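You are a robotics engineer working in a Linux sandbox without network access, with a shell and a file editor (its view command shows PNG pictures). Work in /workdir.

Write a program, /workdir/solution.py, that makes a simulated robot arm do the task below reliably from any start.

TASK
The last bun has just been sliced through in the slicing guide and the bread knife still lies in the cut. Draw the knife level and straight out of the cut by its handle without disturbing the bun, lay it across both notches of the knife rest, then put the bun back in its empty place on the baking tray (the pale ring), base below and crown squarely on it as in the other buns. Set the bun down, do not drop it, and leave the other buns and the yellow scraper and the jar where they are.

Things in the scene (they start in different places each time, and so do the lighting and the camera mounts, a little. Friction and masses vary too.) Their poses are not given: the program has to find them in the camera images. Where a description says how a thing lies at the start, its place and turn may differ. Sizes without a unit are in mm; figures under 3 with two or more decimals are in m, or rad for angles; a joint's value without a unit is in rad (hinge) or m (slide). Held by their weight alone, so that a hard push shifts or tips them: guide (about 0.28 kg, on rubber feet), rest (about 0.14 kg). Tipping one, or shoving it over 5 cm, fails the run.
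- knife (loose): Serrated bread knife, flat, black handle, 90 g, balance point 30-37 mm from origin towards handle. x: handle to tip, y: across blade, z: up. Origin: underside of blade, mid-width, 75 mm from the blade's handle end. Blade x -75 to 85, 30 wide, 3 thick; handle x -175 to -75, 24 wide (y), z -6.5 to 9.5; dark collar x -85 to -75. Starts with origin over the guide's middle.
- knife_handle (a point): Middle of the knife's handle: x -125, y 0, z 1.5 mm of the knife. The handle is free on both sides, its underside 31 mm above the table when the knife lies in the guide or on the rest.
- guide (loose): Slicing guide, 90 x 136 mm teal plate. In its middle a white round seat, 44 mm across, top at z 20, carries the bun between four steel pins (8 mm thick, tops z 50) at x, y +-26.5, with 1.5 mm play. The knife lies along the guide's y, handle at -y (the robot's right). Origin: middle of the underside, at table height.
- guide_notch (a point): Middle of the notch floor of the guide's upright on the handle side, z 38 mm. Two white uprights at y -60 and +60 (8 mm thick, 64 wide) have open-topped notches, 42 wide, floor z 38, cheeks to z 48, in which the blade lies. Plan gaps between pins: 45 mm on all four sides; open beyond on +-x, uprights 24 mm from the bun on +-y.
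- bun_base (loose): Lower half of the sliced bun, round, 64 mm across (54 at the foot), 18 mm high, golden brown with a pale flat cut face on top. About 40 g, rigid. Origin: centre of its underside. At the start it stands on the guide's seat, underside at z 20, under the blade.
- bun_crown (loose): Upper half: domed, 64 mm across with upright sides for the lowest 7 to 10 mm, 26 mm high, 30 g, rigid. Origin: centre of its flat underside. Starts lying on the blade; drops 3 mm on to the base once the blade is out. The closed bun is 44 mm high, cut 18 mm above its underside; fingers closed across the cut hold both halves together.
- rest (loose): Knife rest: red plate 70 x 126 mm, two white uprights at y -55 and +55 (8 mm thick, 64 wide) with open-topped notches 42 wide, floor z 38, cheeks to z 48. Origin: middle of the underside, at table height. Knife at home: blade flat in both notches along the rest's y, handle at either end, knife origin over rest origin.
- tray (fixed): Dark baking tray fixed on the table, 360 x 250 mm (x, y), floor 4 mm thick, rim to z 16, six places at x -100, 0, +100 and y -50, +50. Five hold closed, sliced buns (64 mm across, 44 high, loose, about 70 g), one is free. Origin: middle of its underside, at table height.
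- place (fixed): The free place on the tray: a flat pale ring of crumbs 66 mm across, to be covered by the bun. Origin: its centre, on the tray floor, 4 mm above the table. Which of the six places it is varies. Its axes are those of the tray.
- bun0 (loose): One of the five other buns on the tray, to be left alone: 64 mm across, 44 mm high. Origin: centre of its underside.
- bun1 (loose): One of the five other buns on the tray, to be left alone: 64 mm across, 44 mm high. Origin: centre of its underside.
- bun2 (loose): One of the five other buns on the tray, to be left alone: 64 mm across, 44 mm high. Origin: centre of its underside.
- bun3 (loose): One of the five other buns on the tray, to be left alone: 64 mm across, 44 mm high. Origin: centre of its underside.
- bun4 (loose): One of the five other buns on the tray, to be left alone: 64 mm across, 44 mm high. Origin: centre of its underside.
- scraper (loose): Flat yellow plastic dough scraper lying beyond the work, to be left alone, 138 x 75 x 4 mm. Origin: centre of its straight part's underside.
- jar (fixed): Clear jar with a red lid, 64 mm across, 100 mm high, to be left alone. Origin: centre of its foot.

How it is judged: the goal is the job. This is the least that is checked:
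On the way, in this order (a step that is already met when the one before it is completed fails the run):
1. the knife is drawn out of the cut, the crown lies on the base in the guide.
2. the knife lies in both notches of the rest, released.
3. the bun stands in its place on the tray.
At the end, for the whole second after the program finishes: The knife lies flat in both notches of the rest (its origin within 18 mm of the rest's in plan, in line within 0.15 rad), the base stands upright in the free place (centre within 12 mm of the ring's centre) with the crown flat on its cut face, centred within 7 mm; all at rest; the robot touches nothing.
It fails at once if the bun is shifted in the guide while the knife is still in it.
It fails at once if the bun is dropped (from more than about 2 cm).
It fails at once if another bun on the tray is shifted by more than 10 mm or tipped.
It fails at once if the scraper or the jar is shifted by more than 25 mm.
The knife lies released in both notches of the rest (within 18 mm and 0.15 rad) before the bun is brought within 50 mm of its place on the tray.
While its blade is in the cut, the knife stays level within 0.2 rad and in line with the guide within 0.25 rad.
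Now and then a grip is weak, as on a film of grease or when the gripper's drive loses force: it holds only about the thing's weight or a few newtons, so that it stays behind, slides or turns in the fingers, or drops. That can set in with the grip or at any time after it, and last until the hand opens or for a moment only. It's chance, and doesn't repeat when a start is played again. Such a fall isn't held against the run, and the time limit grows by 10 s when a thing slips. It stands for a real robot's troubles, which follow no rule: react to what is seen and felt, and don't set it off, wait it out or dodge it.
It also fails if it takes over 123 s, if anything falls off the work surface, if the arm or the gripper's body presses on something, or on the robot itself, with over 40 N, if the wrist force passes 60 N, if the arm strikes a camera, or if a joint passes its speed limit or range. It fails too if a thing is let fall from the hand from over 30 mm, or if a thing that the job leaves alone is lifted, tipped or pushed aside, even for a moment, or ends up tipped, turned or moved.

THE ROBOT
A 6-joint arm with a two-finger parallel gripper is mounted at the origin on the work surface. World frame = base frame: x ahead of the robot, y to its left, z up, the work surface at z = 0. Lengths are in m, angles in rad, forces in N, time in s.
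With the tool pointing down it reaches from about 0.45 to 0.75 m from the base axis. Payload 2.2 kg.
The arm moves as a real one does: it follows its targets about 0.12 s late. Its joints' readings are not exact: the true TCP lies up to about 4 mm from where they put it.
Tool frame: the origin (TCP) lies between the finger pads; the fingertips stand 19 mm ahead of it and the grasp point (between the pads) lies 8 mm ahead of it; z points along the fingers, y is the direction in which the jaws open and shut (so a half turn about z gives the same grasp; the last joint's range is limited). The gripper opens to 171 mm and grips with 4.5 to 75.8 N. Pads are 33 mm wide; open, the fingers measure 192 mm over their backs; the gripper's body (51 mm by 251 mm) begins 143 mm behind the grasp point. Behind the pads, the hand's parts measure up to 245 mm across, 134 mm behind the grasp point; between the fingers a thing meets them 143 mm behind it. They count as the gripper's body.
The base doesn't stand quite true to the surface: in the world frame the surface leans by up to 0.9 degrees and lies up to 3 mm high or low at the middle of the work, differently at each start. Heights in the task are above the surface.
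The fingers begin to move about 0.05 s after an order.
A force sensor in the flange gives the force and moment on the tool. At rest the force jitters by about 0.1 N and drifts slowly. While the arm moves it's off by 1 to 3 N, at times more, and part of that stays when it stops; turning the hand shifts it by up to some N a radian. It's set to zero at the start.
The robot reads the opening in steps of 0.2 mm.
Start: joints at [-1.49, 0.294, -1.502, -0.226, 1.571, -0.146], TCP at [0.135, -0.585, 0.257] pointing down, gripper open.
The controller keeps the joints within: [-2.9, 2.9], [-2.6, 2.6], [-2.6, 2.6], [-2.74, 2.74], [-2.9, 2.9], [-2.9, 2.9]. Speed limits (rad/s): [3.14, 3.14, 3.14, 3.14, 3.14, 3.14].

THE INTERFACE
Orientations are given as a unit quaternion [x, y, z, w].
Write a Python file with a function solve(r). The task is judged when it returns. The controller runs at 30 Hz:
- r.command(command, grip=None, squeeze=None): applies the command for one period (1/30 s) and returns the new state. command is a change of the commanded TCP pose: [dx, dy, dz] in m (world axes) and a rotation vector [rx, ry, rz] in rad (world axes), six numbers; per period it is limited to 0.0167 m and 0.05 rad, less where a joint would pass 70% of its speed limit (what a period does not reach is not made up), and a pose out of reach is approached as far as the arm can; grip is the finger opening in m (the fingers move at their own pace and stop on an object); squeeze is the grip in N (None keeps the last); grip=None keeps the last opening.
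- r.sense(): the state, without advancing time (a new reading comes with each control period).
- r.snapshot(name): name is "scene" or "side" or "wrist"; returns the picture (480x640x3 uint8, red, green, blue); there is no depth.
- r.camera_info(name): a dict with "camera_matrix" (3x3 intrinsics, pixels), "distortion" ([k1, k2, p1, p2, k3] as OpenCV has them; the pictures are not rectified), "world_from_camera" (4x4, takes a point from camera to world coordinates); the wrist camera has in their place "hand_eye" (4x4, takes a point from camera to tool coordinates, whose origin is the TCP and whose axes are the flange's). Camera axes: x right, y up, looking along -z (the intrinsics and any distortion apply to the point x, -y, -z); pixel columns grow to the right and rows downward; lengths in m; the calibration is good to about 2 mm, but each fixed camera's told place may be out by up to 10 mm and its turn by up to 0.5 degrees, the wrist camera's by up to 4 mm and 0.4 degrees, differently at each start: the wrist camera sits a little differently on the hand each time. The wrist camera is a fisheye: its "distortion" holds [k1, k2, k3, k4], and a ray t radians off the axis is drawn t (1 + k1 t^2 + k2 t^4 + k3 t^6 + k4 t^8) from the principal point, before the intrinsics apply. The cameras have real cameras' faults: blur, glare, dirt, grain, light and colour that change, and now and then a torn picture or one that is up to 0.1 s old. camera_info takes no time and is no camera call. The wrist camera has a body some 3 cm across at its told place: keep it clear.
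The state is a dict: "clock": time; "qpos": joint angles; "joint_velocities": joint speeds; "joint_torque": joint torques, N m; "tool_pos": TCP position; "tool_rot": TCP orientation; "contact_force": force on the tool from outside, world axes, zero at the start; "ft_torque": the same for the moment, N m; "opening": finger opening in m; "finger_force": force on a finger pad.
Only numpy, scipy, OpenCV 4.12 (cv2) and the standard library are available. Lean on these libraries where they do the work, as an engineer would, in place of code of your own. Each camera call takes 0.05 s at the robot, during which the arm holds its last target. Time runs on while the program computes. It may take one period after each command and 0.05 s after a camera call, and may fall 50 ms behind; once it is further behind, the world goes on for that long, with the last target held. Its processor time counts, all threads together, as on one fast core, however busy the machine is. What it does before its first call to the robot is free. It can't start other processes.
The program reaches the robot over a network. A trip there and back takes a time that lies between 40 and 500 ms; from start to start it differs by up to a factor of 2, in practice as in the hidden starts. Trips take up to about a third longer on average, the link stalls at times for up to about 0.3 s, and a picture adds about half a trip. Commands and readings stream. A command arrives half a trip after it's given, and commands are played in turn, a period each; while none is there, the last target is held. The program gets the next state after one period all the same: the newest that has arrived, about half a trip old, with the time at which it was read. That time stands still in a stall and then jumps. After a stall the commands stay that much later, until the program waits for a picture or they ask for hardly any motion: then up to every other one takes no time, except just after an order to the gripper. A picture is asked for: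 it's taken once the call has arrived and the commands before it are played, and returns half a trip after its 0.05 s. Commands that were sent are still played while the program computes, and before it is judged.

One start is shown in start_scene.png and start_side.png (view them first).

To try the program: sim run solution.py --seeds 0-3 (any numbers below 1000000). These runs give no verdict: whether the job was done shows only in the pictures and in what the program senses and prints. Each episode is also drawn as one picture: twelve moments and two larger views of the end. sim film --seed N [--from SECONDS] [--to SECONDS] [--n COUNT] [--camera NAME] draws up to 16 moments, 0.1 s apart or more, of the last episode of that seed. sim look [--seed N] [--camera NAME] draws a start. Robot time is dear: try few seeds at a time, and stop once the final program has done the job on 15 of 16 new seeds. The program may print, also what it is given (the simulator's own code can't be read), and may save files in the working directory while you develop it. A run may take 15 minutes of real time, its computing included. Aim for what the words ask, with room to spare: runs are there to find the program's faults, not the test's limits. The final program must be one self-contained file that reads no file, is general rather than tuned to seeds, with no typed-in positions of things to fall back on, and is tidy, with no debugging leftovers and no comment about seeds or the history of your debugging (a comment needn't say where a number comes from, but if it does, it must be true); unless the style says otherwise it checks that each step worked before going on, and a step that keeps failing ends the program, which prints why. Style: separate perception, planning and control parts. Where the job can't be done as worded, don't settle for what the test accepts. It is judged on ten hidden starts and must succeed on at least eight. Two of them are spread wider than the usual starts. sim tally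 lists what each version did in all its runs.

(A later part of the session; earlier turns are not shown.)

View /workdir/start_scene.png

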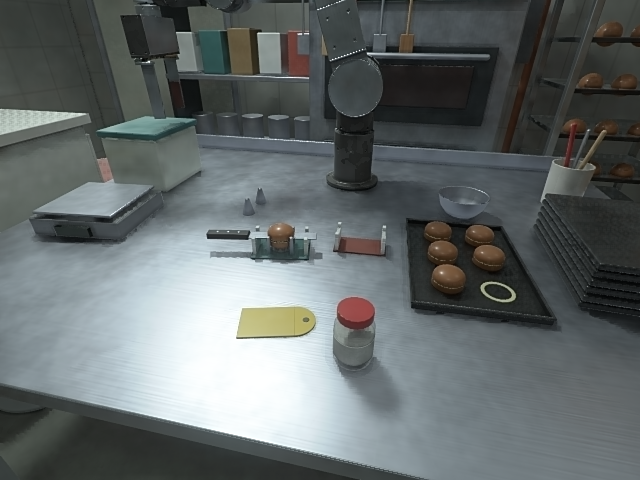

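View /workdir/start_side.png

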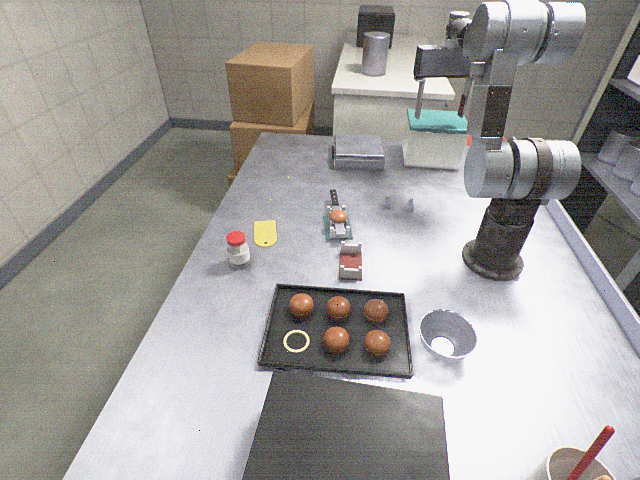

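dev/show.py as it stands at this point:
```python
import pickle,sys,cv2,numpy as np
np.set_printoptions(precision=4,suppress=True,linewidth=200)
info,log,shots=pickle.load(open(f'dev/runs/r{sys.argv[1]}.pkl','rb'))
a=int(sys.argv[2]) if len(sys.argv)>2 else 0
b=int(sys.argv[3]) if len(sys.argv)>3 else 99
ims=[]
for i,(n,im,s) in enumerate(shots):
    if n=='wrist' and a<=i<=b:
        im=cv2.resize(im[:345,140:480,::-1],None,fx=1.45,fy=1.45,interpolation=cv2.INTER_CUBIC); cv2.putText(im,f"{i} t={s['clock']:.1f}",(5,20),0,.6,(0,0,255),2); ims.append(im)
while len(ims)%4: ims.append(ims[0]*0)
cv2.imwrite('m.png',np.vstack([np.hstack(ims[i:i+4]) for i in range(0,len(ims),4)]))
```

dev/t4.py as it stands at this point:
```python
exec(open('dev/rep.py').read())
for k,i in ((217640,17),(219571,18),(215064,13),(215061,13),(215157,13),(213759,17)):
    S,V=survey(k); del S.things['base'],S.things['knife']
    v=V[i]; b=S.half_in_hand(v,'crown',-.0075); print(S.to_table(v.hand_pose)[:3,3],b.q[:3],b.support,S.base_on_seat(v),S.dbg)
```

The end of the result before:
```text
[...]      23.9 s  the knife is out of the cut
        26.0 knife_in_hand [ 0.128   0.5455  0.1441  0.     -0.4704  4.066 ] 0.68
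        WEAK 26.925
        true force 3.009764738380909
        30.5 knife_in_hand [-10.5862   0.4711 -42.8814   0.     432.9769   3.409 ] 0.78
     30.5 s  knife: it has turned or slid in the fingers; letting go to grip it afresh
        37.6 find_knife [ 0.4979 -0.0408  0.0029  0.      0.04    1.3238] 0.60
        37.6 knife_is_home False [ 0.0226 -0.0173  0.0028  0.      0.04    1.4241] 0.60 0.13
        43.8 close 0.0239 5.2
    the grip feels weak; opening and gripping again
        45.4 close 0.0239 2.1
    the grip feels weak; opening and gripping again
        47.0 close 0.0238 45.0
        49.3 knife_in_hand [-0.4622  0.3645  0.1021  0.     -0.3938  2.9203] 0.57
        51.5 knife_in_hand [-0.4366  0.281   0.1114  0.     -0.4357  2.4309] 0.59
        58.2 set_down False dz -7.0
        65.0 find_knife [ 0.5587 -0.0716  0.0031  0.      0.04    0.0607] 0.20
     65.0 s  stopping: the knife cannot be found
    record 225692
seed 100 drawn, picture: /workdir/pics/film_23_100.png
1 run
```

```bash
cd /workdir; wc -l dev/p*.py; grep -n "^class \|^def \|    def " dev/p2_perc.py | awk '{print $2,$3}' | sort | uniq -d;  python3 dev/show.py 225692 9 24
```

View /workdir/m.png

```text
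  140 dev/p1_head.py
  627 dev/p2_perc.py
  231 dev/p3_plan.py
  181 dev/p4_ctl.py
  442 dev/p5_job.py
   34 dev/pad.py
 1655 total
def __init__(self,
def stencil(x,
```

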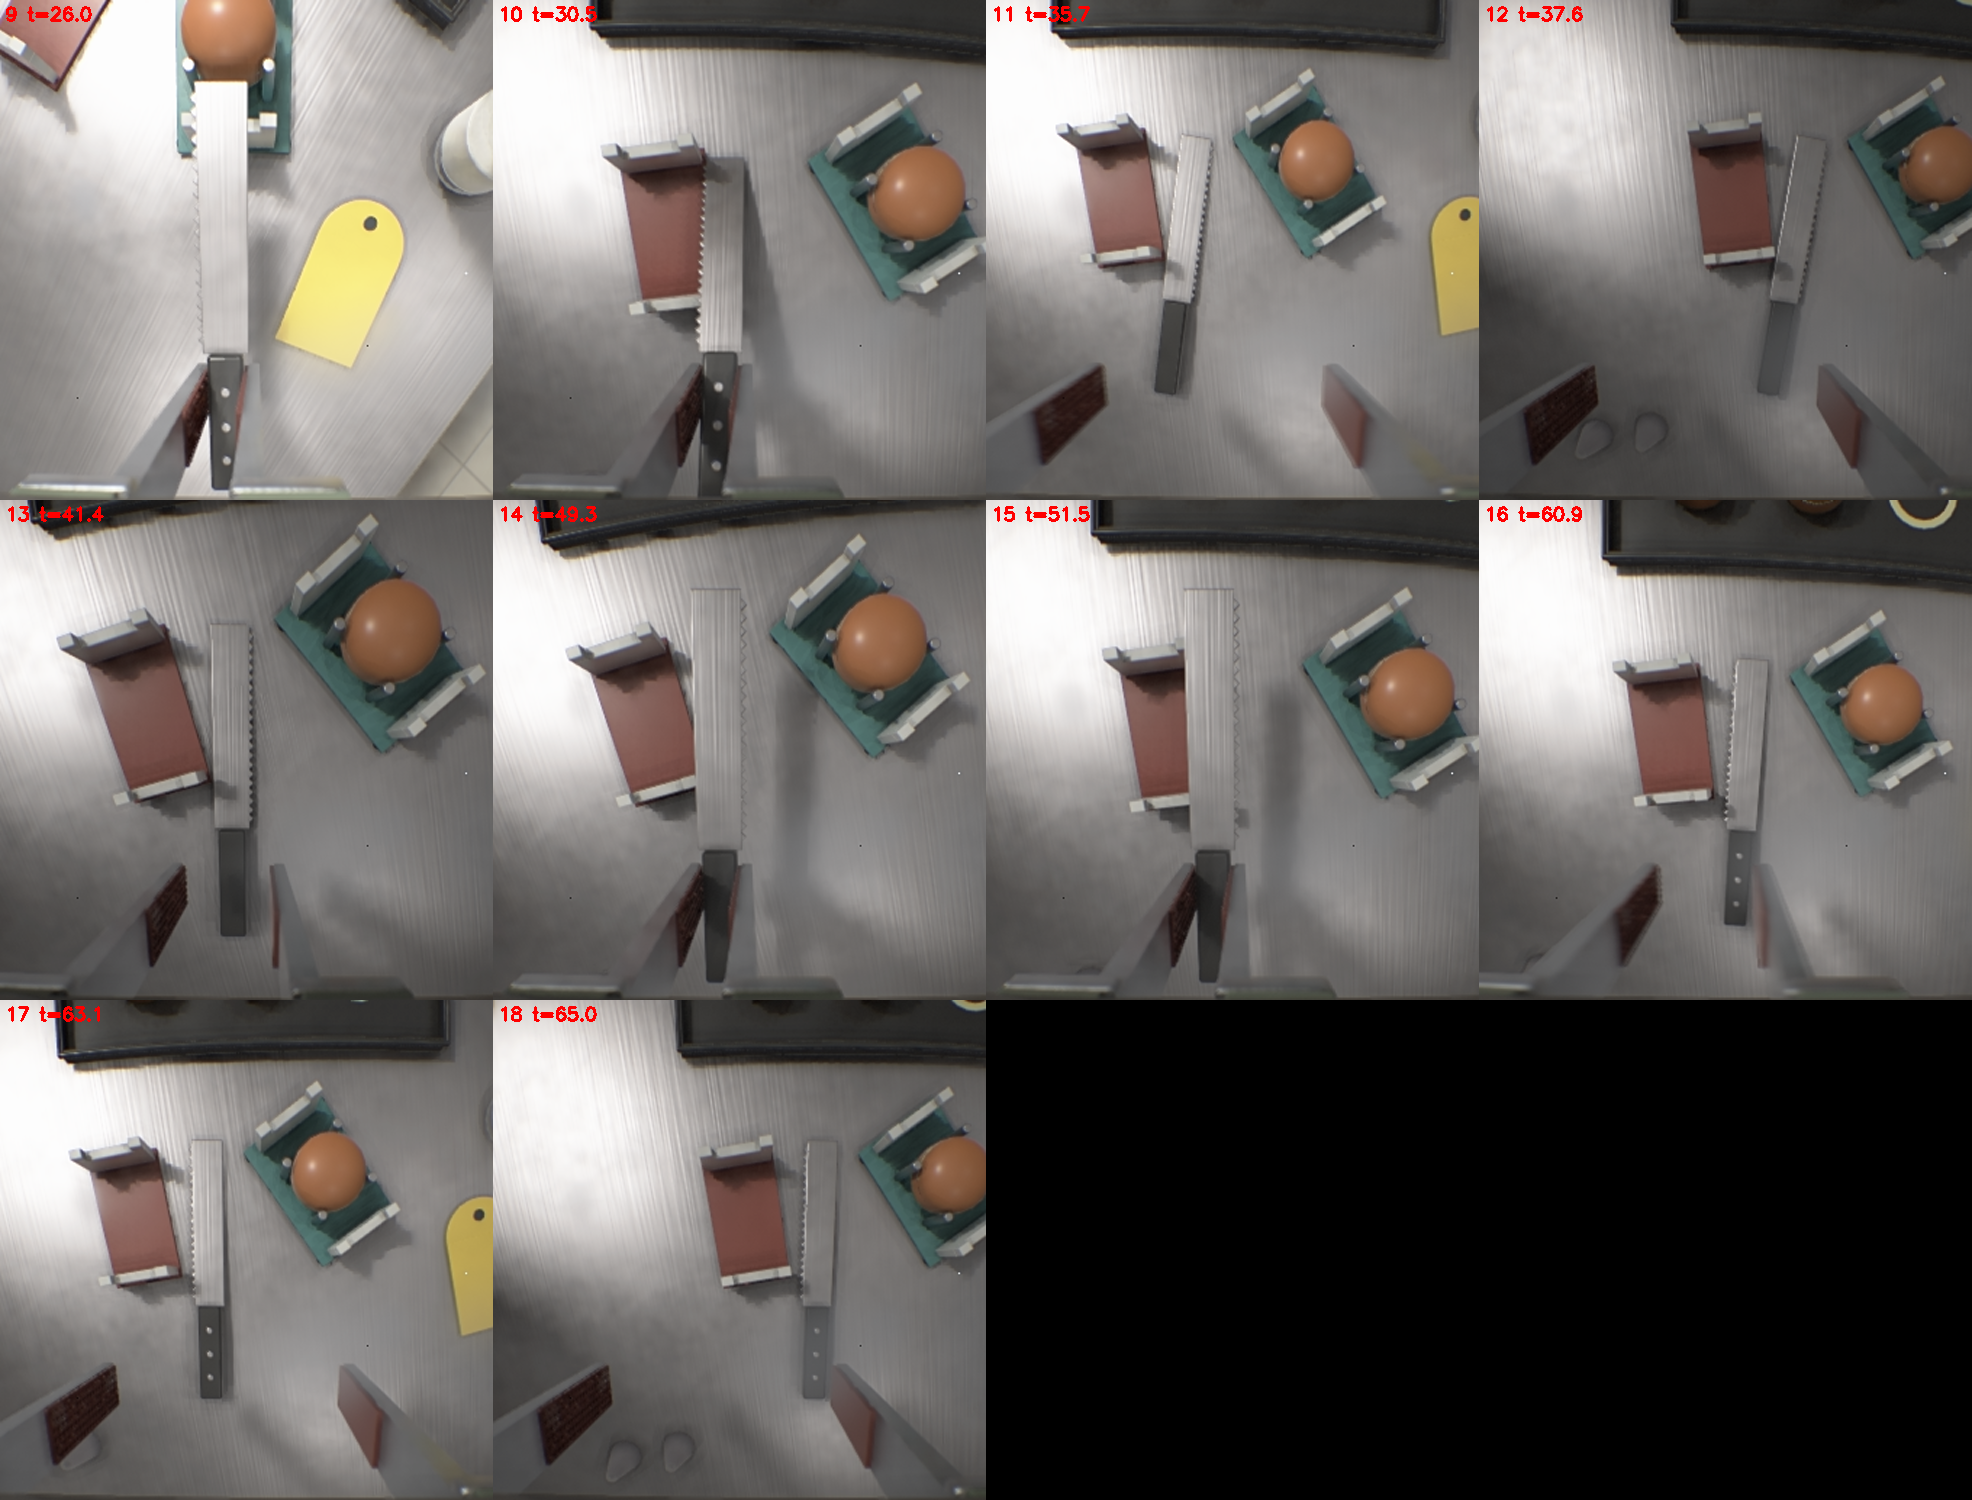

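```bash
cd /workdir; cat > dev/t4.py <<'E'
exec(open('dev/rep.py').read())
S,V=survey(225692); r=S.things['rest'].q; last=np.r_[r[:2],.038,0,0,r[5]+np.pi/2]; print(last)
bf=S.best_fit
def spy(v,c,*a):
    r=bf(v,c,*a)
    for b in c: print(b.mean,b.q,round(b.support,2))
    print()
    return r
S.best_fit=spy
del S.things['knife']
print(np.array(S.search(V[17:19],HANDLE_PATTERN,~S.outside(apply(frame(*last),(-.125,0,0)),.2))))
S.find_knife(V[17:19],last)
S.find_rest(V[17],r)
E
python3 dev/t4.py
```

```text
225692 votes [0.624 0.004] [ 0.476 -0.024] 0.73 0.67 [0.824 0.04 ] [ 0.788  -0.104   0.1571]
[ 0.4793 -0.0195  0.038   0.      0.      1.4735]
[[ 0.3953  0.444   0.036  -0.1745]
 [ 0.3729  0.44   -0.076   0.    ]
 [ 0.3373  0.636  -0.04    0.4363]
 [ 0.3292  0.492  -0.164   1.4835]]
[ 0.4671 -0.144   0.012   0.      0.      1.4735] [ 0.4792 -0.0248  0.005   0.      0.0698  1.5035] 0.15
[ 0.4671 -0.144   0.038   0.      0.      1.4735] [ 0.4807 -0.0202  0.0117  0.      0.1157  1.4917] 0.16
[0.444  0.036  0.012  0.     0.     2.9671] [ 0.3257  0.0539  0.0158  0.     -0.0614  3.0094] 0.12
[0.444  0.036  0.038  0.     0.     2.9671] [ 0.3221  0.0541  0.0367  0.     -0.0468  2.9894] 0.14
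[ 0.44  -0.076  0.012  0.     0.     0.   ] [ 0.5612 -0.0761  0.008   0.      0.0056  0.0238] 0.18
[ 0.44  -0.076  0.038  0.     0.     0.   ] [ 0.5632 -0.0759  0.0342  0.     -0.0091  0.0294] 0.16
[ 0.636  -0.04    0.012   0.      0.      0.4363] [0.7525 0.0105 0.0061 0.     0.0113 0.4265] 0.07
[ 0.636  -0.04    0.038   0.      0.      0.4363] [ 0.7537  0.0163  0.0343  0.     -0.0825  0.4646] 0.15

[ 0.4362 -0.079   0.038   0.      0.      0.0238] [ 0.5632 -0.0758  0.0379  0.      0.      0.0287] 0.16
[ 0.4362 -0.079   0.0085  0.      0.04    0.0238] [ 0.557  -0.0719  0.003   0.      0.04    0.0593] 0.19
[ 0.3876 -0.0802  0.0001  0.     -0.14    0.0238] [ 0.5615 -0.0755  0.0292  0.     -0.1301  0.0309] 0.18
[ 0.4112 -0.0796  0.038   0.      0.      0.0238] [ 0.5424 -0.0774  0.038   0.      0.      0.0224] 0.13
[ 0.4112 -0.0796  0.0085  0.      0.04    0.0238] [ 0.5351 -0.072   0.0035  0.      0.04    0.0636] 0.16
[ 0.3626 -0.0808  0.0001  0.     -0.14    0.0238] [ 0.5373 -0.0767  0.0322  0.     -0.147   0.0296] 0.13
[ 0.4612 -0.0784  0.038   0.      0.      0.0238] [ 0.5852 -0.074   0.0379  0.      0.      0.038 ] 0.18
[ 0.4612 -0.0784  0.0085  0.      0.04    0.0238] [ 0.5883 -0.0751  0.0036  0.      0.04    0.0287] 0.18
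[ 0.4126 -0.0796  0.0001  0.     -0.14    0.0238] [ 0.5895 -0.0739  0.0288  0.     -0.1286  0.0379] 0.19

[ 0.4362 -0.079   0.0087  0.     -0.2     0.0238] [ 0.5577 -0.0753  0.0232  0.     -0.1577  0.0303] 0.18
[ 0.4362 -0.079   0.0087  0.      0.      0.0238] [ 0.5575 -0.0763 -0.0008  0.      0.043   0.0235] 0.19
[ 0.4362 -0.079   0.0087  0.      0.15    0.0238] [ 0.5593 -0.0721 -0.0154  0.      0.1651  0.0552] 0.2
[ 0.4362 -0.079   0.0087  0.      0.3     0.0238] [ 0.5559 -0.0727 -0.029   0.      0.2769  0.0529] 0.19

[ 0.44  -0.008  0.     0.     0.     0.   ] [ 0.4361 -0.0083  0.      0.      0.      0.0134] 0.68
[ 0.44  -0.028  0.     0.     0.     0.   ] [ 0.4365 -0.0266 -0.      0.      0.      0.0026] 0.37
[ 0.44  -0.018  0.     0.     0.     0.   ] [ 0.4366 -0.0163  0.0001  0.      0.     -0.0015] 0.48
[0.44  0.002 0.    0.    0.    0.   ] [0.4364 0.0032 0.     0.     0.     0.0045] 0.34
[0.44  0.012 0.    0.    0.    0.   ] [ 0.4363  0.0037 -0.0001  0.      0.      0.0041] 0.33
[ 0.44   -0.008   0.      0.      0.      1.5708] [ 0.436  -0.0057  0.      0.      0.      1.4499] 0.17
```

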